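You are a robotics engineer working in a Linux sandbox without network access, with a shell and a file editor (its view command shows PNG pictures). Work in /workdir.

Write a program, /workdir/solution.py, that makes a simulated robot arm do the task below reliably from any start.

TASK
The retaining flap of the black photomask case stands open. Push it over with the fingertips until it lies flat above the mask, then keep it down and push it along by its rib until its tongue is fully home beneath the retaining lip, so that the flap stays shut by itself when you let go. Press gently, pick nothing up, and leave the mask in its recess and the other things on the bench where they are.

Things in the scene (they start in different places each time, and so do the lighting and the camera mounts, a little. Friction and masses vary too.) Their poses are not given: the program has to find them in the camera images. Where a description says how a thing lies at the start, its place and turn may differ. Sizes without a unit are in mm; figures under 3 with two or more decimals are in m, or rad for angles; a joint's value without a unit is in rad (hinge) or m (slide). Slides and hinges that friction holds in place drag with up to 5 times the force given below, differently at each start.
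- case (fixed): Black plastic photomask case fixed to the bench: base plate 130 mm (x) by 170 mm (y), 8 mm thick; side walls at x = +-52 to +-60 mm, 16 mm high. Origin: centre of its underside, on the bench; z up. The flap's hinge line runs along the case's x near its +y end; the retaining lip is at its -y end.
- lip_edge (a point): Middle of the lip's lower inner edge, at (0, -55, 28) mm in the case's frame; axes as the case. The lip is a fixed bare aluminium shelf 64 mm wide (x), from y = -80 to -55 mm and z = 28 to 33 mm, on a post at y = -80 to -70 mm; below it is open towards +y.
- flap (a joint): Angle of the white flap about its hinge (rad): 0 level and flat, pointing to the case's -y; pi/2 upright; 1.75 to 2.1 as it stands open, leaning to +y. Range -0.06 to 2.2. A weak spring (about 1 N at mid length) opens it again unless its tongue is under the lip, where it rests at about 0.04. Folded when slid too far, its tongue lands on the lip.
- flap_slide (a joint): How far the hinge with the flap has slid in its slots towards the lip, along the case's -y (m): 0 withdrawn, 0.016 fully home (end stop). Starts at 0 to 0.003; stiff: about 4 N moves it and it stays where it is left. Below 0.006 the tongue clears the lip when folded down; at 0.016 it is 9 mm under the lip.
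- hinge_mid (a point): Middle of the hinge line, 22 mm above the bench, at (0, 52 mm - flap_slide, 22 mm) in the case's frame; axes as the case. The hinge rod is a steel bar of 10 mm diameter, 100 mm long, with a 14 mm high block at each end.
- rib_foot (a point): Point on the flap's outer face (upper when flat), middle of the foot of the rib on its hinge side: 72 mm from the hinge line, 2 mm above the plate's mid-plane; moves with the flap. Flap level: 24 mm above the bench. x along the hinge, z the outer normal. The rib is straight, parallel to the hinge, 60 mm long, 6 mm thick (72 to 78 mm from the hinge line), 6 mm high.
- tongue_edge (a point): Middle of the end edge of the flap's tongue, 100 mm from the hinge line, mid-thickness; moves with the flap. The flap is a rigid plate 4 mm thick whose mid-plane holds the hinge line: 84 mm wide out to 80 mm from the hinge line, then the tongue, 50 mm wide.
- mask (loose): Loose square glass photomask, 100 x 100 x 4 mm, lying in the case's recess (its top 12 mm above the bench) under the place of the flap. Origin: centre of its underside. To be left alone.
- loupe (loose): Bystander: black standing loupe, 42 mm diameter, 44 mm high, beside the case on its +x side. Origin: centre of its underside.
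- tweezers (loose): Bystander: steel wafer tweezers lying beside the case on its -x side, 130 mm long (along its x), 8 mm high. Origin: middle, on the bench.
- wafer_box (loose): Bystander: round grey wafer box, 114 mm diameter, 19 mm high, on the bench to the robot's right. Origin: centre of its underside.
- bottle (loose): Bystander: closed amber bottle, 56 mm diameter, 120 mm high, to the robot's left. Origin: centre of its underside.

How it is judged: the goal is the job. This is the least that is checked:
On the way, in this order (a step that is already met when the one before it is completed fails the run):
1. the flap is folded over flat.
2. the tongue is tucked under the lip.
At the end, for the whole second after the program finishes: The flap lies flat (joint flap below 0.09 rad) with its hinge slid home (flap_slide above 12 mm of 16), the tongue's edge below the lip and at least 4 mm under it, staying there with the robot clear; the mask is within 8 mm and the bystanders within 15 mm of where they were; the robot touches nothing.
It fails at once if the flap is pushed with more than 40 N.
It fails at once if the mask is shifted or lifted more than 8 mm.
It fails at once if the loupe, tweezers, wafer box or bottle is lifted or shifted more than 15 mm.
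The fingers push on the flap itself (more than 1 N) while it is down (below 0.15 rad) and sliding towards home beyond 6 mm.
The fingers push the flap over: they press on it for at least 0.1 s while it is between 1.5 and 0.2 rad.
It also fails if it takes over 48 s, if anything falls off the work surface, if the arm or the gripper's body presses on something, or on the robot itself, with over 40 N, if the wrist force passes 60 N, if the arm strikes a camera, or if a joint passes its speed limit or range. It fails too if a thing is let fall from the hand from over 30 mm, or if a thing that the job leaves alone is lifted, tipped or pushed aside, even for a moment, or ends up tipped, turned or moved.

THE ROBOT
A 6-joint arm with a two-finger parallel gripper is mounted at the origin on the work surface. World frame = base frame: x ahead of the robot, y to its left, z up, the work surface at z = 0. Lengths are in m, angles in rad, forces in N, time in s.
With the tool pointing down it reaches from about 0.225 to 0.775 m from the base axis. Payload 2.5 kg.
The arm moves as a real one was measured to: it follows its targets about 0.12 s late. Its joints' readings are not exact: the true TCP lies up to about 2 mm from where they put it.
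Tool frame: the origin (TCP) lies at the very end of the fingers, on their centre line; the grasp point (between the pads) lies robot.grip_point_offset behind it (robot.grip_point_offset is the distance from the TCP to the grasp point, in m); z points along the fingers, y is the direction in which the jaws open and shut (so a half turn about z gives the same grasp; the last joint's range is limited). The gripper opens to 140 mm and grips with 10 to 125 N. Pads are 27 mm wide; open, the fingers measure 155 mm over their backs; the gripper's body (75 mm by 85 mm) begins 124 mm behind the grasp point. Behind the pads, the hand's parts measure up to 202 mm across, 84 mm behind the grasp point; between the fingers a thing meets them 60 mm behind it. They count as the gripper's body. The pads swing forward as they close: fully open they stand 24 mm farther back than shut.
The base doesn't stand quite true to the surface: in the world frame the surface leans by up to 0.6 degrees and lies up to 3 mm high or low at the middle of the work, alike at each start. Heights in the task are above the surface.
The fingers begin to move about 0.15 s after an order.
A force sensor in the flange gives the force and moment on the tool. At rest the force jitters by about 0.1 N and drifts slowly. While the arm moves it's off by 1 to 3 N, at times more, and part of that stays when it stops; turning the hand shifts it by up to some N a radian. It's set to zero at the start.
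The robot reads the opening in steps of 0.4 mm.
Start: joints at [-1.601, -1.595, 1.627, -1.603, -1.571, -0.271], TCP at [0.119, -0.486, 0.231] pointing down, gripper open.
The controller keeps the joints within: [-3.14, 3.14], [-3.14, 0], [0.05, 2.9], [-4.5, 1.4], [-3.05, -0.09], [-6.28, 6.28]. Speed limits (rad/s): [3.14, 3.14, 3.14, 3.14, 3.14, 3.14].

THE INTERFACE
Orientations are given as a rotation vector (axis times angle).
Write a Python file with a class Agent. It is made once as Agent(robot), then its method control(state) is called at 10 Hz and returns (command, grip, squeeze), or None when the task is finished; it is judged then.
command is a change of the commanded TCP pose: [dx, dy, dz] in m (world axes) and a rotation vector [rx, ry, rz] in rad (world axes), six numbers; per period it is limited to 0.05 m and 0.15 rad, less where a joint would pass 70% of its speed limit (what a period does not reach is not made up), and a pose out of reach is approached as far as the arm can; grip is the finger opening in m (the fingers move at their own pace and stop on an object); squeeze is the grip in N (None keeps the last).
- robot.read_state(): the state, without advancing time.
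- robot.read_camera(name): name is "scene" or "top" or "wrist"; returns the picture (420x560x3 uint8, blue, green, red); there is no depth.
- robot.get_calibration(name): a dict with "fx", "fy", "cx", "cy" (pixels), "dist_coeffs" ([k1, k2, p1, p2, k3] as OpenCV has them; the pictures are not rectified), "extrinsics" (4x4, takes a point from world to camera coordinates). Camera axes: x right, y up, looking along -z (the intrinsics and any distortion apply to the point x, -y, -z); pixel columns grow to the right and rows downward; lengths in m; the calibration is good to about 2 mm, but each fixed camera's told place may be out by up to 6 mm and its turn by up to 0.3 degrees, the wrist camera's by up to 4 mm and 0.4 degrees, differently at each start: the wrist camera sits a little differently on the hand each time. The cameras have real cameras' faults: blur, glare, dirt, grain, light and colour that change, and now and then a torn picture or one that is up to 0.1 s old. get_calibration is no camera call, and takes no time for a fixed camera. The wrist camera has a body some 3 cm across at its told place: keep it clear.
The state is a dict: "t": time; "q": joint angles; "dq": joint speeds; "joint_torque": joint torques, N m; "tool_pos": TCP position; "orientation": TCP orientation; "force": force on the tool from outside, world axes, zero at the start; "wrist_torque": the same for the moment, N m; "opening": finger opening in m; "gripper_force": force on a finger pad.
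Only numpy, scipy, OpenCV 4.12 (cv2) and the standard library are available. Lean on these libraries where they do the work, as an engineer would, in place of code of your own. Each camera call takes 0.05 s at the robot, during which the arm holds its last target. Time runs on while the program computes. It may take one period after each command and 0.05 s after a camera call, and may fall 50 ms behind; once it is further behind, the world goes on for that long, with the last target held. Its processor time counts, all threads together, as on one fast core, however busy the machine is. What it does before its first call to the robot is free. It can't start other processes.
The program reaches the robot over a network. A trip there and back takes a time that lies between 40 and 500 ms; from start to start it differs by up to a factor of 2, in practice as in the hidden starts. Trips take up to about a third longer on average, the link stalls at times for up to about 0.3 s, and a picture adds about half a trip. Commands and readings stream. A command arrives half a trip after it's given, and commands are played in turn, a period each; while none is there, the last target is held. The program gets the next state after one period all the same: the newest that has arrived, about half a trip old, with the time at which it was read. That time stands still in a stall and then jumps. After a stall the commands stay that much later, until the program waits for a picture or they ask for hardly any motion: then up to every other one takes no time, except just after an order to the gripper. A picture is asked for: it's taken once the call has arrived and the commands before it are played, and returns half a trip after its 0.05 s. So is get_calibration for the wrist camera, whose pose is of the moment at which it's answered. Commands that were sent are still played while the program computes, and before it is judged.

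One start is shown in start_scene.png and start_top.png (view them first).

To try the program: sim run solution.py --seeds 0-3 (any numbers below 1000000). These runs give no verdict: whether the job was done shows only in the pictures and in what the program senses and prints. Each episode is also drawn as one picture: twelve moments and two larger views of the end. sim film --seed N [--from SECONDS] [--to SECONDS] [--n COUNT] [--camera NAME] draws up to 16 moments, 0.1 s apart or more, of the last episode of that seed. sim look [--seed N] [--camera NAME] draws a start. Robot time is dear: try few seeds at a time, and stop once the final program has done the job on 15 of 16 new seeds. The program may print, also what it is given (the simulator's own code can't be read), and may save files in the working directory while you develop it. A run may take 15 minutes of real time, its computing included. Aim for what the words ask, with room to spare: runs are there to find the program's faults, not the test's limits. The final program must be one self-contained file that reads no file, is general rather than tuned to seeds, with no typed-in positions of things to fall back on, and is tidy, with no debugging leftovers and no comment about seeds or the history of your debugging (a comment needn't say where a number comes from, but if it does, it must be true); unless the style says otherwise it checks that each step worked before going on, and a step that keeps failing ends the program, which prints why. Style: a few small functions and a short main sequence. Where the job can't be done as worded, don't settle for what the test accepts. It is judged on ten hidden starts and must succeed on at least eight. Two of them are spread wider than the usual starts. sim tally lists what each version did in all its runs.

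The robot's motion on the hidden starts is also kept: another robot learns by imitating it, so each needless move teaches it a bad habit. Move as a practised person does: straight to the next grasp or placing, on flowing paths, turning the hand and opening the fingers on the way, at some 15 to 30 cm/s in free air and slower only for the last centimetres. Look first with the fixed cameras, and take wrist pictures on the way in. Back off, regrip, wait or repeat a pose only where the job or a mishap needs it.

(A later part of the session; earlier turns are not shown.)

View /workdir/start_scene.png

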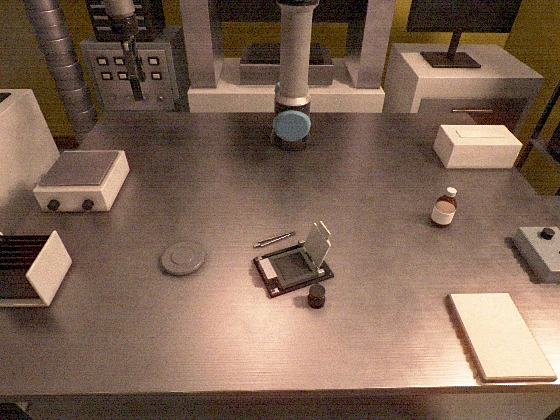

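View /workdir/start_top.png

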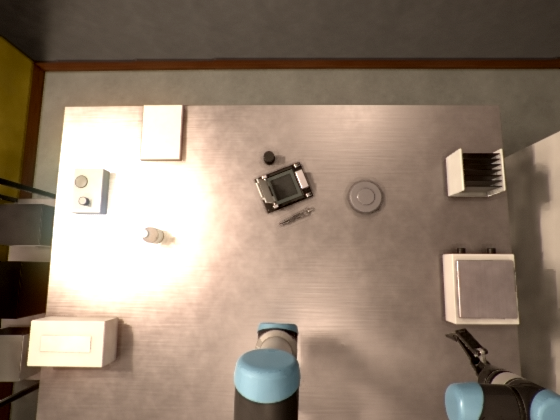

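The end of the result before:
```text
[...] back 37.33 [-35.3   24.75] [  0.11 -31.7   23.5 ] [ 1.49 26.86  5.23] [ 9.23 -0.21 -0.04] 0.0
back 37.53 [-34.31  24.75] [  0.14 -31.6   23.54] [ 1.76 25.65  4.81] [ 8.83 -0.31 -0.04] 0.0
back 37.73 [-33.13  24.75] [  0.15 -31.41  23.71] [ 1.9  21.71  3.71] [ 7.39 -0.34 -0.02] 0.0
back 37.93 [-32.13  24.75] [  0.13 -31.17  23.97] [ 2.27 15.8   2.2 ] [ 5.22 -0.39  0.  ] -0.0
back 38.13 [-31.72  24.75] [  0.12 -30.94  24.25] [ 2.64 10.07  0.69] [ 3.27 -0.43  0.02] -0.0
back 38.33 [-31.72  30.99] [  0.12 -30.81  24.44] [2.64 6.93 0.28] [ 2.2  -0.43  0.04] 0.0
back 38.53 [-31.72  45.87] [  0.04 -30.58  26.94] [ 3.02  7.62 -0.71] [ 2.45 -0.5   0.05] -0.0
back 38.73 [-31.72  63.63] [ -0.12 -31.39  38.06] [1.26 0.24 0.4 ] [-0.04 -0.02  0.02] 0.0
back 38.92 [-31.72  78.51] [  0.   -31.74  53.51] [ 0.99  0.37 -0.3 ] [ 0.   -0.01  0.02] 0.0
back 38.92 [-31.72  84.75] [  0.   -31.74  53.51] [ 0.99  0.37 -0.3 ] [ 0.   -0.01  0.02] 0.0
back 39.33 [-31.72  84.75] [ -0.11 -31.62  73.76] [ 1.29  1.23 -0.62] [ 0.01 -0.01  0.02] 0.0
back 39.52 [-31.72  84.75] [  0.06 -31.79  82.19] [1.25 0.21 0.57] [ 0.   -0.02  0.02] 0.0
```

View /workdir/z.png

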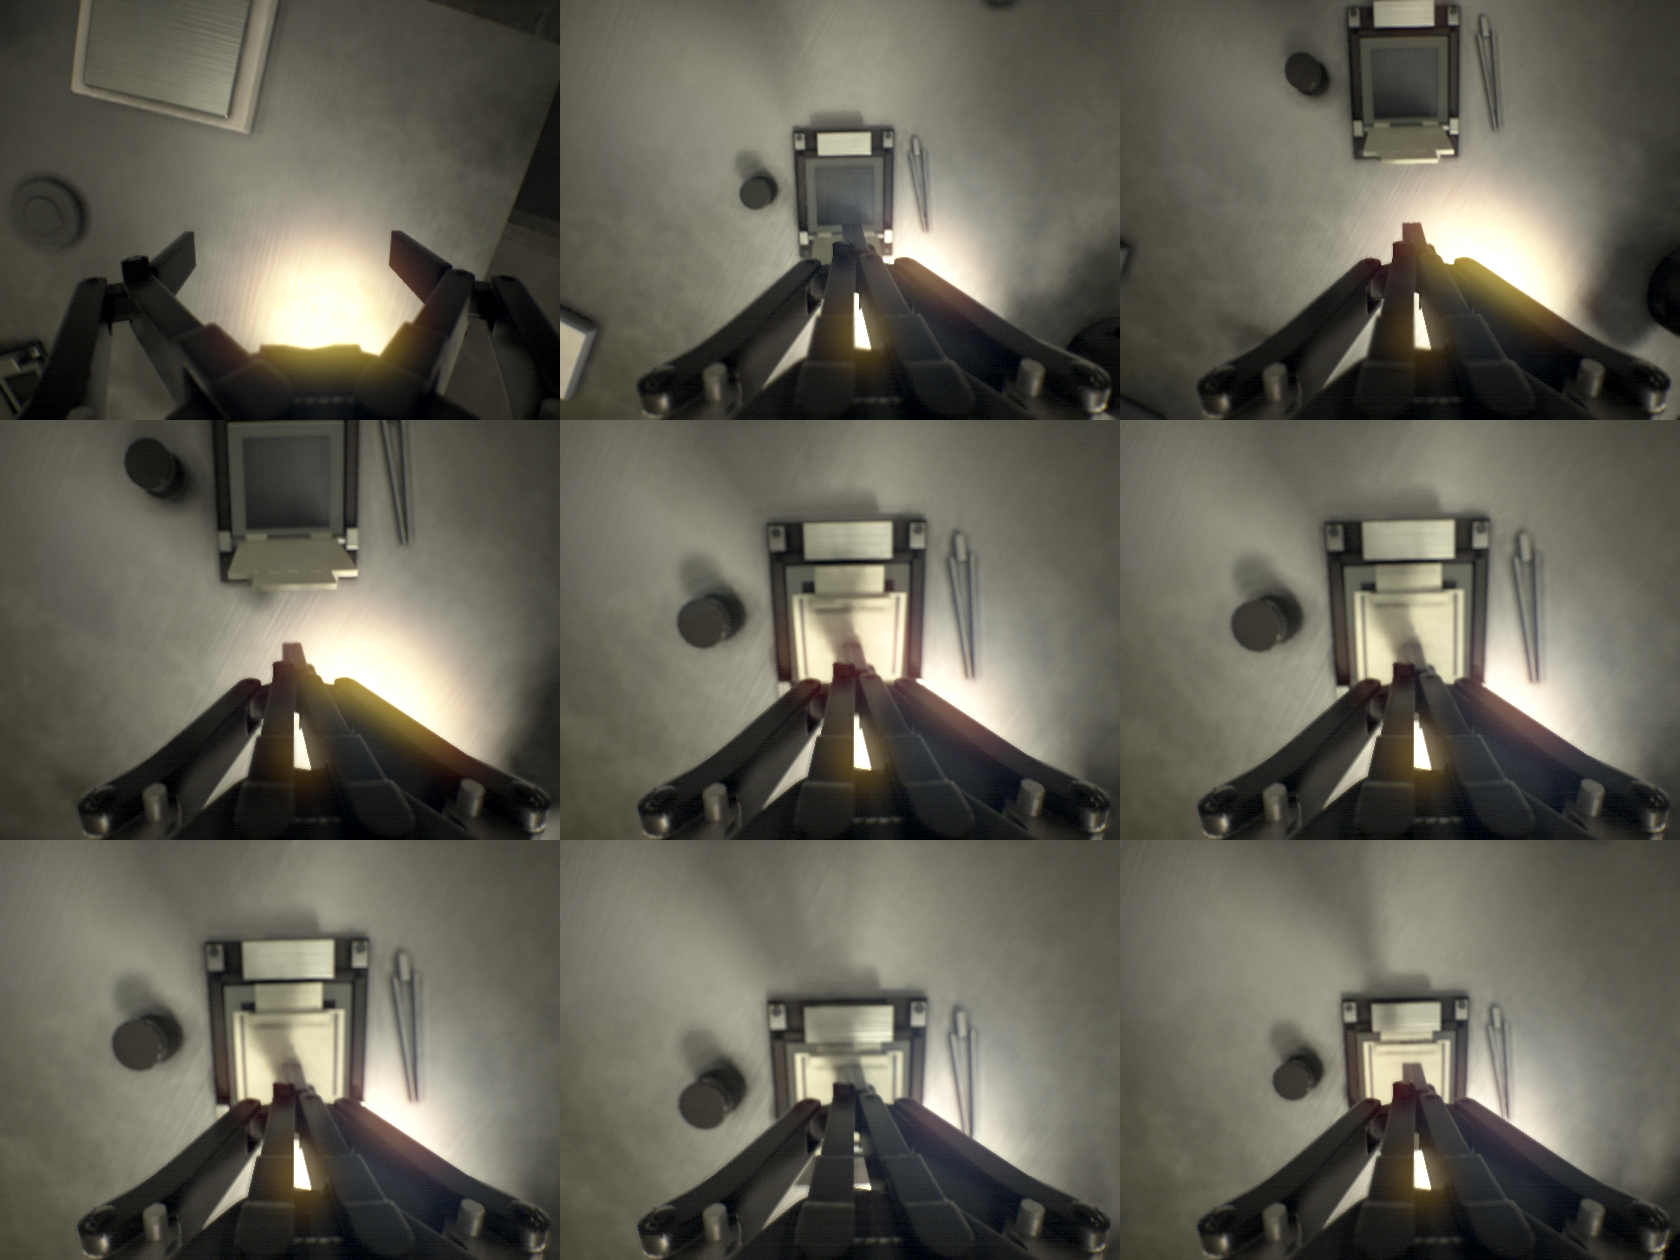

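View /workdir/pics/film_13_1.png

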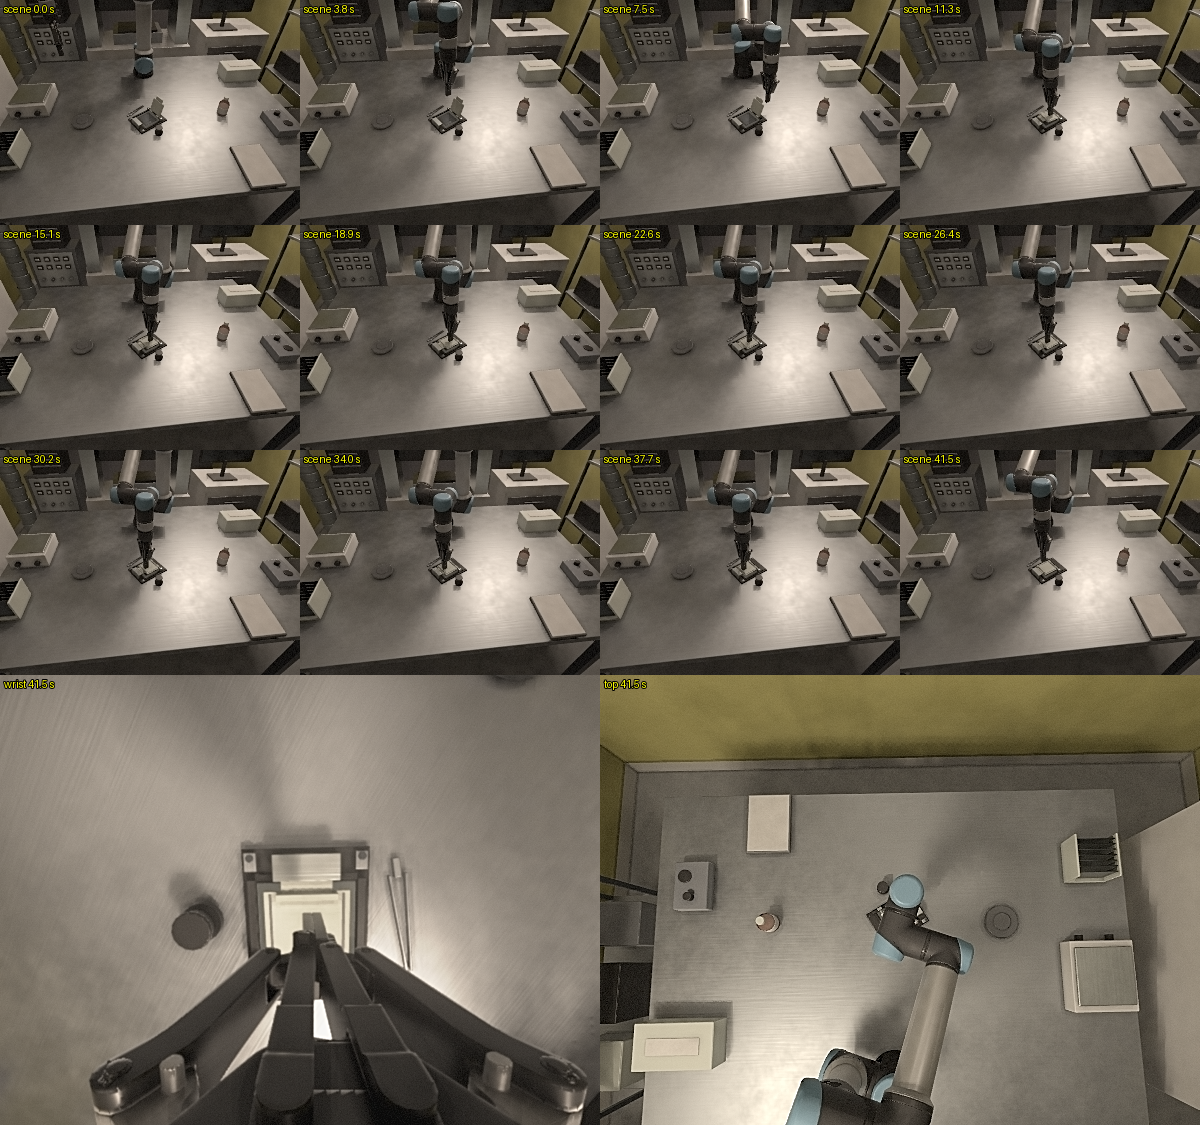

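```bash
cd /workdir; cat > solution.py <<'E'
"""Fold the photomask case's flap over and slide its tongue under the retaining lip.

A fixed camera finds the case and a wrist picture on the way in refines its pose. The shut,
upright fingers sweep the flap over, feel for its flat stop, and push its rib to the end stop.
Lengths are in m. A case pose is (x, y, yaw) in the world; (y, z) points are in the case's frame.
"""
import cv2
import numpy as np
from scipy.interpolate import CubicSpline
from scipy.ndimage import map_coordinates
from scipy.optimize import minimize
from scipy.spatial.transform import Rotation

PERIOD = 0.1
TRIES = 3

# The case and its flap
HINGE = np.array([0.052, 0.022])  # (y, z), withdrawn
FLAP_LENGTH, SHOULDER, RIB = 0.100, 0.080, 0.072  # from the hinge line
HALF_PLATE = 0.002
MOST_OPEN = 2.1
FULL_SLIDE, LEAST_SLIDE = 0.016, 0.013  # travel to the end stop

# The hand
HALF_PAD = 0.0135
LEVER = 0.34  # force sensor to fingertips
HAND_DOWN = Rotation.from_matrix([[0, -1, 0], [-1, 0, 0], [0, 0, -1]])  # camera on the lip's side

# The motion
TOUCH_RADIUS = 0.062  # hinge line to the fingertips' leading corner, short of the rib
VIEW = (0.095, 0.150)  # above the open flap, with the whole case in the wrist picture
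BEHIND = [(0.122, 0.138), (0.136, 0.105), (0.132, 0.080)]  # round the flap's top edge
FEEL_HEIGHT = 0.025  # the flap's flat stop is felt for from here down
CLEAR_HEIGHT = 0.080
TRAVEL_SPEED, FOLD_SPEED, NEAR_SPEED, SLIDE_SPEED, FEEL_SPEED = 0.28, 0.15, 0.05, 0.012, 0.0025
STOP_RISE, RIB_FORCE, MOST_FORCE = 3.0, 2.7, 28.0  # N

# Least edge contrast for a fit to be believed
CASE_CONTRAST, FLAP_CONTRAST = 0.15, 0.1


class StepFailed(Exception):
    """A step did not work; the message says why."""


# ---------------------------------------------------------------- vision

def edge_points(segments):
    """Points along level edges (x0, y0, x1, y1, z) and normals to their left, the bright side."""
    points, normals = [], []
    for x0, y0, x1, y1, z in segments:
        length = np.hypot(x1 - x0, y1 - y0)
        count = int(length / 0.004) + 2
        points.append(np.linspace([x0, y0, z], [x1, y1, z], count))
        normals.append(np.tile([(y0 - y1) / length, (x1 - x0) / length, 0], (count, 1)))
    return np.vstack(points), np.vstack(normals)


LIP_END_EDGES = [
    (-0.065, -0.080, -0.065, -0.030, 0.008), (0.065, -0.030, 0.065, -0.080, 0.008),  # base plate
    (0.060, -0.085, -0.060, -0.085, 0.008),
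    (-0.030, -0.080, 0.030, -0.080, 0.033), (0.032, -0.078, 0.032, -0.057, 0.033),  # lip
    (-0.032, -0.057, -0.032, -0.078, 0.033)]
SHUT_CASE = edge_points(LIP_END_EDGES)
OPEN_CASE = edge_points(LIP_END_EDGES + [
    (-0.065, -0.025, -0.065, 0.080, 0.008), (0.065, 0.080, 0.065, -0.025, 0.008),
    (-0.062, 0.085, -0.050, 0.085, 0.008), (0.050, 0.085, 0.062, 0.085, 0.008),
    (0.030, -0.055, -0.030, -0.055, 0.033)])
SHOULDERS = edge_points([(x, HINGE[0] - SHOULDER, x + 0.009, HINGE[0] - SHOULDER, 0.027)
                         for x in (-0.039, 0.030)])


def to_world(poses, points):
    """Case-frame points (N, 3) in the world, for one pose or an array of poses."""
    x, y, yaw = np.moveaxis(np.asarray(poses), -1, 0)[..., None]
    px, py, pz = np.asarray(points).T
    cos, sin = np.cos(yaw), np.sin(yaw)
    return np.stack([x + cos * px - sin * py, y + sin * px + cos * py, pz + 0 * x], axis=-1)


class Picture:
    """A camera picture whose log brightness can be read at world points."""

    def __init__(self, robot, name):
        grey = cv2.cvtColor(robot.read_camera(name), cv2.COLOR_BGR2GRAY).astype(np.float32)
        self.shade = np.log(cv2.GaussianBlur(grey, (0, 0), 0.8) + 40)
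        self.calibration = robot.get_calibration(name)

    def at(self, points):
        cal = self.calibration
        x, y, z = np.moveaxis(points @ cal["extrinsics"][:3, :3].T + cal["extrinsics"][:3, 3], -1, 0)
        x, y = -x / z, y / z
        k1, k2, p1, p2, k3 = cal["dist_coeffs"]
        r2 = x * x + y * y
        gain = 1 + r2 * (k1 + r2 * (k2 + r2 * k3))
        u = cal["cx"] + cal["fx"] * (x * gain + 2 * p1 * x * y + p2 * (r2 + 2 * x * x))
        v = cal["cy"] + cal["fy"] * (y * gain + 2 * p2 * x * y + p1 * (r2 + 2 * y * y))
        return map_coordinates(self.shade, [v, u], order=1, mode="nearest")

    def contrast(self, poses, edges, gap):
        """Mean brightness step across the model's edges, read `gap` to either side."""
        points, normals = edges
        bright = self.at(to_world(poses, points + gap * normals))
        dark = self.at(to_world(poses, points - gap * normals))
        return np.tanh(bright - dark).mean(axis=-1)


def search_bench(picture):
    """Rough pose of the case: a dark plate with a bright lip, matched on a plan of the bench."""
    cell, half = 0.005, 24
    x, y = np.meshgrid(np.arange(0.1, 0.95, cell), np.arange(-0.55, 0.55, cell), indexing="ij")
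    plan = picture.at(np.dstack([x, y, np.full_like(x, 0.012)]))
    u, v = np.mgrid[-half:half + 1, -half:half + 1] * cell
    matches = []
    for yaw in np.radians(np.arange(-180, 180, 7.5)):
        across = abs(u * np.cos(yaw) + v * np.sin(yaw))
        along = v * np.cos(yaw) - u * np.sin(yaw)
        template = ((across > 0.065) | (abs(along) > 0.085)).astype(np.float32)
        template[(across < 0.032) & (along > -0.080) & (along < -0.055)] = 1.2
        template[(across < 0.042) & (along > 0.050) & (along < 0.085)] = 0.7
        _, score, _, (j, i) = cv2.minMaxLoc(cv2.matchTemplate(plan, template, cv2.TM_CCOEFF_NORMED))
        matches.append((score, x[i + half, 0], y[0, j + half], yaw))
    return np.array(max(matches)[1:])


def fit_case(picture, guess, edges, gap):
    """The pose near `guess` that lays the model's edges on the picture's, and its contrast."""
    unit = np.array([0.004, 0.004, 0.05])
    poses = guess + unit * np.mgrid[-5:6, -5:6, -1:2].reshape(3, -1).T
    start = poses[np.argmax(picture.contrast(poses, edges, 0.004))]
    fit = minimize(lambda step: -picture.contrast(start + unit * step, edges, gap), np.zeros(3),
                   method="Nelder-Mead",
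                   options={"initial_simplex": 0.5 * np.eye(4, 3), "xatol": 0.03, "fatol": 1e-3})
    return start + unit * fit.x, -fit.fun


def find_case(robot):
    """Pose of the case from a fixed camera; the lip's edges tell its two ends apart."""
    for name in ("top", "scene") * 2:
        picture = Picture(robot, name)
        guess = search_bench(picture)
        fits = [fit_case(picture, guess + [0, 0, turn], OPEN_CASE, 0.004) for turn in (0, np.pi)]
        case, contrast = max(fits, key=lambda fit: fit[1])
        if contrast > CASE_CONTRAST:
            return case
    raise StepFailed("the fixed cameras do not show the case")


def refine_case(robot, guess):
    """Pose of the open case from the wrist camera."""
    for _ in range(TRIES):
        case, contrast = fit_case(Picture(robot, "wrist"), guess, OPEN_CASE, 0.002)
        if contrast > CASE_CONTRAST:
            return case
    raise StepFailed("the wrist camera does not show the case where the fixed camera saw it")


def seen_slide(robot, guess):
    """How far the flap has slid, from its shoulders in a wrist picture; None unless it lies flat."""
    slides = np.arange(0.006, 0.021, 0.00025)
    for _ in range(TRIES):
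        picture = Picture(robot, "wrist")
        case, case_contrast = fit_case(picture, guess, SHUT_CASE, 0.002)
        poses = to_world(case, np.outer(slides, [0, -1, 0])) + [0, 0, case[2]]
        contrast = picture.contrast(poses, SHOULDERS, 0.0015)
        if case_contrast > CASE_CONTRAST and contrast.max() > FLAP_CONTRAST:
            return slides[np.argmax(contrast)]
    return None


# ---------------------------------------------------------------- paths

def fold_point(angle):
    """Where the TCP holds the flap at this angle without sliding on it."""
    along, normal = np.array([-np.cos(angle), np.sin(angle)]), np.array([np.sin(angle), np.cos(angle)])
    overhang = (FLAP_LENGTH - TOUCH_RADIUS) * (along - [0, 1]) if angle > np.pi / 2 else 0
    return HINGE + TOUCH_RADIUS * along + HALF_PLATE * normal + overhang + [HALF_PAD, 0]


def progress(length, speed, ramp):
    """Share of a path covered after each period, easing in and out over `ramp` seconds."""
    duration = max(length / speed, ramp) + ramp
    t = np.arange(PERIOD / 2, duration, PERIOD)
    pace = np.sin(np.pi / 2 * np.minimum(np.minimum(t, duration - t) / ramp, 1)) ** 2
    return np.cumsum(pace) / pace.sum()


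# ---------------------------------------------------------------- the job

class Agent:
    """Each step is a generator that yields one command per period."""

    def __init__(self, robot):
        self.robot = robot
        self.steps = self.job()
        self.state = self.target = self.turn = self.case = self.rib_met = None
        self.fresh = True

    def control(self, state):
        self.fresh = self.state is None or state["t"] > self.state["t"]
        self.state = state
        try:
            return next(self.steps), 0.0, 10.0
        except StepFailed as failure:
            print("Stopped:", failure)
        except StopIteration:
            pass
        return None

    def world(self, point):
        return to_world(self.case, [[0, *point]])[0]

    def local(self, position):
        return Rotation.from_euler("z", -self.case[2]).apply(position - self.world((0, 0)))[1:]

    def push_force(self):
        """Push towards the lip, from the wrist moment, which is steadier than the force reading."""
        return Rotation.from_euler("z", -self.case[2]).apply(self.state["wrist_torque"])[0] / LEVER

    def take_pose(self):
        """Take the resting arm's pose as the commanded one."""
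        state = self.robot.read_state()
        self.target, self.turn = state["tool_pos"], Rotation.from_rotvec(state["orientation"])

    def command(self, position, turn):
        change = np.r_[position - self.target, (turn * self.turn.inv()).as_rotvec()]
        self.target, self.turn = position, turn
        return change

    def creep(self, dy, dz):
        """One small step in the case's frame; none while the readings are stalled."""
        step = self.world((dy, dz)) - self.world((0, 0))
        return self.command(self.target + self.fresh * step, self.turn)

    def move(self, points, speed, ramp):
        """Flow through the points, turning the hand square to the case on the way."""
        knots = np.array([self.target] + [self.world(point) for point in points])
        distance = np.r_[0, np.cumsum(np.linalg.norm(np.diff(knots, axis=0), axis=1))]
        path = CubicSpline(distance / distance[-1], knots, bc_type="natural")
        start = self.turn
        swing = (Rotation.from_euler("z", self.case[2]) * HAND_DOWN * start.inv()).as_rotvec()
        for share in progress(max(distance[-1], speed * np.linalg.norm(swing)), speed, ramp):
            yield self.command(path(share), Rotation.from_rotvec(share * swing) * start)

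    def settle(self):
        """Let the lagging arm arrive, so that a wrist picture is sharp."""
        for _ in range(2):
            yield np.zeros(6)

    def fold(self):
        """Come down behind the flap and sweep it over until it is nearly flat."""
        arc = [fold_point(angle) for angle in np.linspace(MOST_OPEN - 0.1, 0.2, 12)]
        yield from self.move(BEHIND + arc + [(fold_point(0)[0], FEEL_HEIGHT)], FOLD_SPEED, 0.6)

    def press_flat(self):
        """Feel the flap's flat stop, then ease off so that it lies level, below the lip."""
        forces = []
        while len(forces) < 3 or forces[-1] < np.median(forces) + STOP_RISE:
            if self.target[2] < FEEL_HEIGHT - 0.010:
                raise StepFailed("the flap is not under the fingertips")
            yield self.creep(0, -FEEL_SPEED * PERIOD)
            forces.append(self.state["force"][2])
        level = self.state["tool_pos"][2] + 0.0022
        yield from self.move([(self.local(self.target)[0], level)], NEAR_SPEED, 0.1)

    def push_rib(self):
        """Push the rib until the force rises above the slide's drag; True if that is its end stop."""
        y = last_free = self.local(self.state["tool_pos"])[0]
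        loaded_at, drag = None, []
        while y > HINGE[0] - FULL_SLIDE - RIB + HALF_PAD - 0.010:
            y, force = self.local(self.state["tool_pos"])[0], self.push_force()
            if loaded_at is None and force < RIB_FORCE:
                last_free = y
            elif loaded_at is None:
                loaded_at = y
                self.rib_met = last_free if self.rib_met is None else self.rib_met
            elif y < loaded_at - 0.0015:
                drag.append(force)
            to_go = LEAST_SLIDE - (0 if self.rib_met is None else self.rib_met - y)
            if force > MOST_FORCE or drag and force > np.median(drag) + STOP_RISE:
                return to_go < 0.001
            yield self.creep(-np.clip(to_go / 0.6, FEEL_SPEED, SLIDE_SPEED) * PERIOD, 0)
        raise StepFailed("the fingertips did not meet the rib and its end stop")

    def tuck(self):
        """Slide the flap home; if it catches on the way, press it flat again and push on."""
        for _ in range(TRIES):
            yield from self.press_flat()
            home = yield from self.push_rib()
            off_rib = self.local(self.state["tool_pos"])[0] + 0.003, self.target[2]
            if home:
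                return off_rib
            yield from self.move([off_rib], NEAR_SPEED, 0.2)
        raise StepFailed("the flap keeps catching before it is home")

    def job(self):
        self.case = find_case(self.robot)
        self.take_pose()
        yield from self.move([VIEW], TRAVEL_SPEED, 0.7)
        yield from self.settle()
        self.case = refine_case(self.robot, self.case)
        self.take_pose()
        yield from self.fold()
        y, z = yield from self.tuck()
        yield from self.move([(y, z + 0.001), (y + 0.004, z + 0.008), (y + 0.008, CLEAR_HEIGHT)],
                             FOLD_SPEED, 0.5)
        yield from self.settle()
        slide = seen_slide(self.robot, self.case)
        if slide is None or slide < FULL_SLIDE - 0.002:
            raise StepFailed("the wrist picture does not show the flap shut and home")
        print(f"Done: the flap stays shut, slid {slide * 1000:.1f} mm.")
E
cat > off.py <<'E'
import pickle,glob,time,numpy as np, solution as S
np.set_printoptions(precision=4,suppress=True,linewidth=170)
class Rb:
    def __init__(s,im,cal): s.im,s.cal=im,cal
    def read_camera(s,n): return s.im
    def get_calibration(s,n): return s.cal
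if __name__=='__main__':
  for f in sorted(glob.glob('data/fix*')):
    d=pickle.load(open(f,'rb')); o=[]
    for n in('top','scene'):
        t=time.process_time(); P=S.Picture(Rb(*d[n]),n); g=S.search_bench(P)
        fits=sorted([S.fit_case(P,g+[0,0,a],S.OPEN_CASE,.004) for a in(0,np.pi)],key=lambda f:-f[1])
        o+=[n,fits[0][0],round(fits[0][1],2),round(fits[1][1],2),round(time.process_time()-t,2)]
    print(*o)
  log,pics,case=pickle.load(open(sorted(glob.glob('data/exp*'))[0],'rb'))
  c=S.find_case(Rb(*pics[0][1:3])); print(c)
  for i in range(3,11):
    P=S.Picture(Rb(*pics[i][1:3]),''); t=time.process_time()
    print(i,S.fit_case(P,c,S.OPEN_CASE,.002),time.process_time()-t,S.fit_case(P,c,S.SHUT_CASE,.002),S.seen_slide(Rb(*pics[i][1:3]),c))
E
python3 off.py
```

```text
top [ 0.4983 -0.01    0.5384] 0.39 0.27 0.07 scene [ 0.5092 -0.38    1.1559] 0.03 0.03 0.06
top [ 0.4478 -0.026   0.099 ] 0.41 0.26 0.06 scene [ 0.4973 -0.017  -0.5407] 0.11 0.11 0.06
top [ 0.446  -0.1364 -0.4901] 0.39 0.3 0.06 scene [ 0.4852 -0.1287  1.0993] 0.17 0.17 0.07
top [ 0.617  -0.0741 -0.5923] 0.38 0.19 0.07 scene [ 0.6495 -0.1089  4.8688] 0.12 0.11 0.06
top [ 0.595   0.0242 -0.5079] 0.45 0.28 0.06 scene [ 0.604   0.0408 -0.5148] 0.23 0.16 0.06
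top [ 0.6304 -0.0815 -0.2645] 0.37 0.26 0.06 scene [ 0.6501 -0.1014 -3.0293] 0.13 0.12 0.06
top [ 0.6454 -0.1243 -0.15  ] 0.38 0.32 0.06 scene [ 0.6803 -0.1334  0.9086] 0.13 0.11 0.06
top [ 0.6636  0.0823 -0.3168] 0.52 0.3 0.06 scene [0.7015 0.0703 0.7851] 0.1 0.09 0.06
top [0.5155 0.0926 0.3367] 0.44 0.27 0.06 scene [ 0.6187 -0.3801 -2.3991] 0.08 0.08 0.08
top [ 0.6213 -0.098  -0.4351] 0.37 0.21 0.07 scene [ 0.6553 -0.1249  1.7449] 0.12 0.11 0.08
top [0.6088 0.0585 0.3295] 0.39 0.29 0.06 scene [0.6015 0.0599 0.3231] 0.41 0.29 0.06
top [ 0.5862  0.0769 -0.5636] 0.35 0.19 0.06 scene [ 0.4337 -0.3138 -0.0585] 0.11 0.08 0.07
[ 0.4983 -0.01    0.5384]
3 (array([ 0.5063, -0.0154,  0.5428]), np.float64(0.3467710018157959)) 0.026529959000000325 (array([ 0.5065, -0.0158,  0.542 ]), np.float64(0.36814063787460327)) 0.02075000000000001
4 (array([ 0.5061, -0.0137,  0.5444]), np.float64(0.32626935839653015)) 0.017812275999999905 (array([0.4955, 0.0037, 0.5437]), np.float64(0.34436163306236267)) None
5 (array([ 0.5112, -0.0231,  0.5431]), np.float64(0.1976022571325302)) 0.01971069400000003 (array([ 0.5121, -0.0239,  0.5362]), np.float64(0.1307363659143448)) None
6 (array([ 0.5054, -0.0158,  0.5435]), np.float64(0.3198772370815277)) 0.016341866999999954 (array([0.49  , 0.0104, 0.5386]), np.float64(0.42535173892974854)) None
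7 (array([ 0.5054, -0.0157,  0.5451]), np.float64(0.3348008692264557)) 0.016984585999999968 (array([ 0.5052, -0.0175,  0.5603]), np.float64(0.2915026545524597)) 0.02075000000000001
8 (array([ 0.5055, -0.0157,  0.5441]), np.float64(0.3291851580142975)) 0.017013121000000186 (array([ 0.5054, -0.0174,  0.5591]), np.float64(0.2908334732055664)) 0.02050000000000001
9 (array([ 0.5054, -0.0163,  0.5438]), np.float64(0.3045242428779602)) 0.01743425299999979 (array([ 0.5054, -0.0166,  0.5448]), np.float64(0.4134480953216553)) 0.016750000000000008
10 (array([ 0.5054, -0.0156,  0.5433]), np.float64(0.31529587507247925)) 0.016567721999999563 (array([ 0.5052, -0.0158,  0.5486]), np.float64(0.42872777581214905)) 0.015500000000000009
```

```bash
cd /workdir; cat > rect.py <<'E'
from off import *
import cv2
log,pics,case=pickle.load(open(sorted(glob.glob('data/exp*'))[0],'rb'))
def rect(P,c,z):
    y,x=np.mgrid[-.11:.12:.0005,-.08:.08:.0005]
    g=np.exp(P.at(S.to_world(c,np.c_[x.ravel(),y.ravel(),0*x.ravel()+z]))).reshape(x.shape)-40
    return cv2.normalize(g,None,0,255,cv2.NORM_MINMAX).astype('u1')
o=[]
for i in (3,4,10):
    P=S.Picture(Rb(*pics[i][1:3]),''); c=S.fit_case(P,np.array([.506,-.015,.54]),S.OPEN_CASE,.002)[0]; o.append(rect(P,c,.02))
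for f in sorted(glob.glob('data/fix*'))[:7]:
    d=pickle.load(open(f,'rb')); P=S.Picture(Rb(*d['top']),''); o.append(rect(P,S.find_case(Rb(*d['top'])),.02))
cv2.imwrite('z.png',np.vstack([np.hstack(o[:5]),np.hstack(o[5:])]))
E
python3 rect.py
```

View /workdir/z.png

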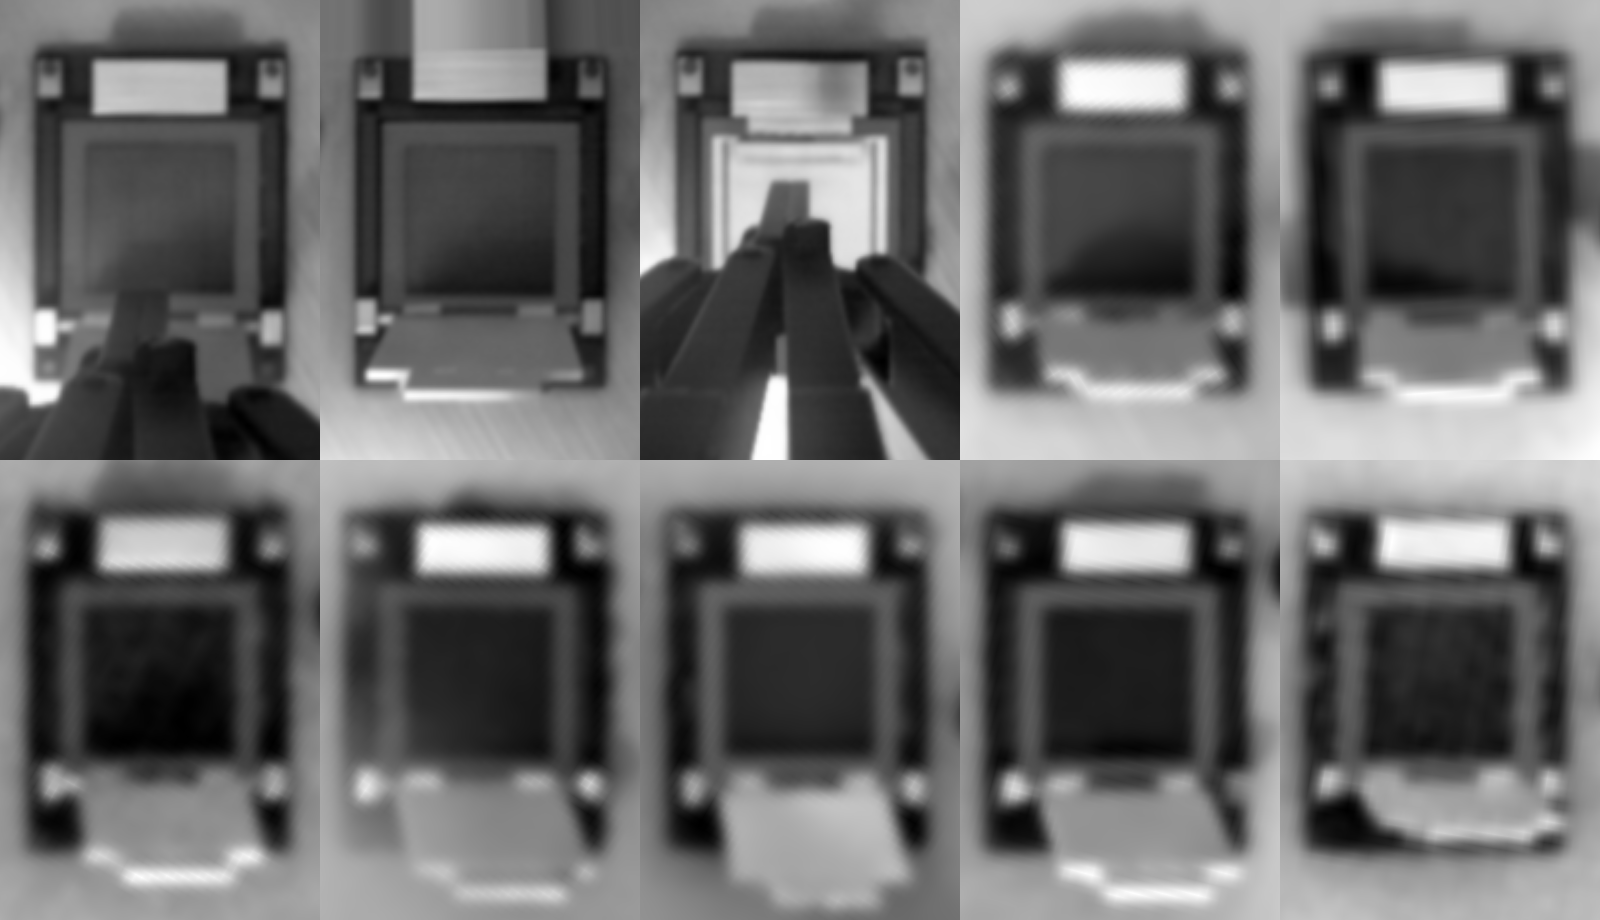

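```bash
cd /workdir; python3 - <<'E'
s=open('solution.py').read()
a=s.index('LIP_END_EDGES = [');b=s.index('SHOULDERS =')
s=s[:a]+'''def bright_patch(x0, y0, x1, y1, z):
    return [(x0, y0, x1, y0, z), (x1, y0, x1, y1, z), (x1, y1, x0, y1, z), (x0, y1, x0, y0, z)]


LIP_END = [
    (-0.065, -0.055, -0.065, -0.015, 0.008), (0.065, -0.015, 0.065, -0.055, 0.008),  # base plate
    (0.060, -0.085, -0.060, -0.085, 0.008),
    *bright_patch(-0.032, -0.080, 0.032, -0.055, 0.033),  # lip
    *bright_patch(-0.061, -0.081, -0.050, -0.061, 0.016),  # corner blocks
    *bright_patch(0.050, -0.081, 0.061, -0.061, 0.016)]
HINGE_END = [
    (-0.065, -0.010, -0.065, 0.040, 0.008), (0.065, 0.040, 0.065, -0.010, 0.008),  # base plate
    (-0.065, 0.065, -0.065, 0.083, 0.008), (0.065, 0.083, 0.065, 0.065, 0.008),
    (-0.062, 0.085, -0.050, 0.085, 0.008), (0.050, 0.085, 0.062, 0.085, 0.008),
    *bright_patch(-0.060, 0.042, -0.050, 0.059, 0.029),  # hinge blocks
    *bright_patch(0.050, 0.042, 0.060, 0.059, 0.029)]
SHUT_CASE, OPEN_CASE = edge_points(LIP_END), edge_points(LIP_END + HINGE_END)
'''+s[b:]
s=s.replace('''def fit_case(picture, guess, edges, gap):
    """The pose near `guess` that lays the model's edges on the picture's, and its contrast."""
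    unit = np.array([0.004, 0.004, 0.05])
    poses = guess + unit * np.mgrid[-5:6, -5:6, -1:2].reshape(3, -1).T
''','''def fit_case(picture, guess, edges, gap, reach):
    """The pose within `reach` of `guess` that fits the model's edges best, and its contrast."""
    unit = np.array([0.003, 0.003, 0.05])
    n = round(reach / unit[0])
    poses = guess + unit * np.mgrid[-n:n + 1, -n:n + 1, -1:2].reshape(3, -1).T
''')
s=s.replace('''    """Pose of the case from a fixed camera; the lip's edges tell its two ends apart."""
    for name in ("top", "scene") * 2:
        picture = Picture(robot, name)
        guess = search_bench(picture)
        fits = [fit_case(picture, guess + [0, 0, turn], OPEN_CASE, 0.004) for turn in (0, np.pi)]
''','''    """Pose of the case from the top camera, trying both ways round."""
    for _ in range(TRIES):
        picture = Picture(robot, "top")
        guess = search_bench(picture)
        fits = [fit_case(picture, guess + [0, 0, turn], OPEN_CASE, 0.004, 0.012)
                for turn in (0, np.pi)]
''').replace("the fixed cameras do not show","the top camera does not show").replace("where the fixed camera saw","where the top camera saw").replace("A fixed camera finds","The top camera finds")
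s=s.replace("guess, OPEN_CASE, 0.002)","guess, OPEN_CASE, 0.002, 0.021)").replace("guess, SHUT_CASE, 0.002)","guess, SHUT_CASE, 0.002, 0.003)")
open('solution.py','w').write(s)
s=open('off.py').read()
s=s.replace("('top','scene')","('top',)").replace("OPEN_CASE,.004)","OPEN_CASE,.004,.012)").replace("OPEN_CASE,.002)","OPEN_CASE,.002,.021)").replace("S.fit_case(P,c,S.SHUT_CASE,.002),S.seen_slide(Rb(*pics[i][1:3]),c)","S.fit_case(P,c2,S.SHUT_CASE,.002,.003),S.seen_slide(Rb(*pics[i][1:3]),c2)").replace("  for i in range(3,11)","  c2=np.array([.5061,-.0137,.5444])\n  for i in range(3,11)")
open('off.py','w').write(s)
E
python3 off.py
cat > dbg_tail.py <<'E'

import pickle as _pk, time as _tm
_A=Agent
class _Rec:
    def __init__(s,r): s.r=r; s.pics=[]
    def read_state(s): return s.r.read_state()
    def read_camera(s,n): s.im=s.r.read_camera(n); return s.im
    def get_calibration(s,n):
        c=s.r.get_calibration(n); s.pics.append((n,s.im,c)); return c
_fit=fit_case
def fit_case(*a):
    r=_fit(*a); print('fit',np.round(r[0],4),round(r[1],3)); return r
class Agent(_A):
    def __init__(s,r): super().__init__(_Rec(r)); s.log=[]
    def control(s,st):
        c=super().control(st); g=s.steps; nm=[]
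        while g is not None and g.gi_frame is not None: nm.append(g.gi_code.co_name); g=g.gi_yieldfrom
        s.log.append(('/'.join(nm[1:]),st,None if s.target is None else s.target.copy()))
        if c is None:
            _pk.dump((s.log,s.robot.pics,s.case),open(f'/workdir/data/run_{_tm.time_ns()}.pkl','wb'))
            for ph in ('fold/move','tuck/press_flat','tuck/push_rib'):
                L=[l for l in s.log if l[0]==ph]
                if L: print(ph,'t %.1f-%.1f'%(L[0][1]['t'],L[-1][1]['t']),'end',np.round(s.local(L[-1][1]['tool_pos'])*1e3,1))
            F=np.array([Rotation.from_euler('z',-s.case[2]).apply(l[1]['force']) for l in s.log]); 
            T=[Rotation.from_euler('z',-s.case[2]).apply(l[1]['wrist_torque'])[0]/LEVER for l in s.log if l[0]=='tuck/push_rib']
            print('maxF',np.round(abs(F).max(0),1),'rib_met',s.rib_met,'drag',np.round(np.median(T),1) if T else None)
        return c
E
cat solution.py dbg_tail.py > dbg.py; sim run dbg.py --seeds 2-4
```

```text
top [ 0.4981 -0.0096  0.5349] 0.35 0.24 0.11
top [ 0.4482 -0.0251  0.1003] 0.38 0.25 0.1
top [ 0.4464 -0.136  -0.494 ] 0.4 0.29 0.09
top [ 0.6163 -0.0732 -0.5892] 0.36 0.2 0.09
top [ 0.5952  0.0247 -0.513 ] 0.42 0.24 0.1
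top [ 0.6309 -0.0808 -0.2701] 0.32 0.2 0.09
top [ 0.6447 -0.1236 -0.1525] 0.37 0.25 0.09
top [ 0.6647  0.0827 -0.3207] 0.44 0.23 0.09
top [0.5149 0.0929 0.3324] 0.43 0.27 0.09
top [ 0.6204 -0.0974 -0.4356] 0.38 0.23 0.09
top [0.6088 0.0591 0.3245] 0.35 0.23 0.1
top [ 0.5862  0.0769 -0.5642] 0.3 0.16 0.09
[ 0.4981 -0.0096  0.5349]
3 (array([ 0.5059, -0.0153,  0.5461]), np.float64(0.3613889813423157)) 0.05875036899999975 (array([ 0.506 , -0.0154,  0.5441]), np.float64(0.37508681416511536)) 0.02075000000000001
4 (array([ 0.5062, -0.0144,  0.5475]), np.float64(0.3353467285633087)) 0.05770951699999971 (array([ 0.5062, -0.0139,  0.5443]), np.float64(0.3199928104877472)) 0.01850000000000001
5 (array([ 0.5062, -0.0157,  0.5407]), np.float64(0.14625638723373413)) 0.0619431800000001 (array([ 0.5046, -0.0087,  0.4808]), np.float64(0.06104837730526924)) None
6 (array([ 0.5055, -0.0158,  0.544 ]), np.float64(0.30182579159736633)) 0.06502732700000013 (array([ 0.5054, -0.0158,  0.5448]), np.float64(0.3518809676170349)) 0.02075000000000001
7 (array([ 0.5054, -0.0158,  0.5443]), np.float64(0.29996851086616516)) 0.0589176010000001 (array([ 0.5051, -0.0158,  0.5476]), np.float64(0.3575313091278076)) 0.02075000000000001
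8 (array([ 0.5053, -0.0158,  0.5453]), np.float64(0.3032650649547577)) 0.05237764200000017 (array([ 0.5052, -0.0158,  0.5461]), np.float64(0.3573077917098999)) 0.02075000000000001
9 (array([ 0.5053, -0.0167,  0.5468]), np.float64(0.28851553797721863)) 0.05644870500000021 (array([ 0.5054, -0.0165,  0.5435]), np.float64(0.40027284622192383)) 0.016750000000000008
10 (array([ 0.5055, -0.0156,  0.5418]), np.float64(0.2906612753868103)) 0.056496517999999885 (array([ 0.5053, -0.0157,  0.5446]), np.float64(0.3932667672634125)) 0.015750000000000007
seed 2: ran (13.41 s, 0.05 s of it while the program computed)
  peaks (forces smoothed over 0.04 s; joint_speed as a share of its limit): {'wrist_N': 12.63, 'joint_speed': 0.33}
  printed:
    fit [ 0.4464 -0.136  -0.494 ] 0.398
    fit [ 0.4381 -0.1514  2.6396] 0.286
    fit [ 0.4411 -0.1329 -0.4864] 0.282
    fit [ 0.4406 -0.1337 -0.4882] 0.29
    Done: the flap stays shut, slid 16.3 mm.
    fold/move t 3.3-5.8 end [ 9.8 47.6]
    tuck/press_flat t 5.9-6.9 end [ 3.6 23.5]
    tuck/push_rib t 7.2-10.4 end [-26.2  25.5]
    maxF [ 3.7 11.6 10.8] rib_met -0.011493687995718465 drag 1.0
seed 3: ran (14.45 s, 0.05 s of it while the program computed)
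  peaks (forces smoothed over 0.04 s; joint_speed as a share of its limit): {'wrist_N': 16.0, 'joint_speed': 0.28}
  printed:
    fit [ 0.4482 -0.0251  0.1003] 0.381
    fit [ 0.4499 -0.0421  3.2365] 0.253
    fit [ 0.4493 -0.0192  0.106 ] 0.357
    fit [ 0.4488 -0.0205  0.1024] 0.412
    Done: the flap stays shut, slid 15.5 mm.
    fold/move t 3.4-5.9 end [ 6.2 38.7]
    tuck/press_flat t 6.0-7.3 end [ 3.5 22.3]
    tuck/push_rib t 7.7-11.5 end [-23.5  24. ]
    maxF [ 3.  15.8  9.4] rib_met -0.00793581158086311 drag 10.5
seed 4: ran (15.5 s, 0.06 s of it while the program computed)
  peaks (forces smoothed over 0.04 s; joint_speed as a share of its limit): {'wrist_N': 17.7, 'joint_speed': 0.3}
  printed:
    fit [ 0.5952  0.0247 -0.513 ] 0.425
    fit [0.5866 0.0093 2.6107] 0.236
    fit [ 0.6021  0.0271 -0.4935] 0.38
    fit [ 0.6004  0.0256 -0.493 ] 0.436
    Done: the flap stays shut, slid 16.8 mm.
    fold/move t 3.9-6.5 end [ 6.6 39.4]
    tuck/press_flat t 6.6-7.9 end [ 3.6 22.6]
    tuck/push_rib t 8.2-12.5 end [-23.8  25. ]
    maxF [ 3.7 20.3  9.3] rib_met -0.0066957917051894454 drag 12.3
seed 2 drawn, picture: /workdir/pics/film_16_2.png
seed 3 drawn, picture: /workdir/pics/film_16_3.png
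seed 4 drawn, picture: /workdir/pics/film_16_4.png
3 run
```

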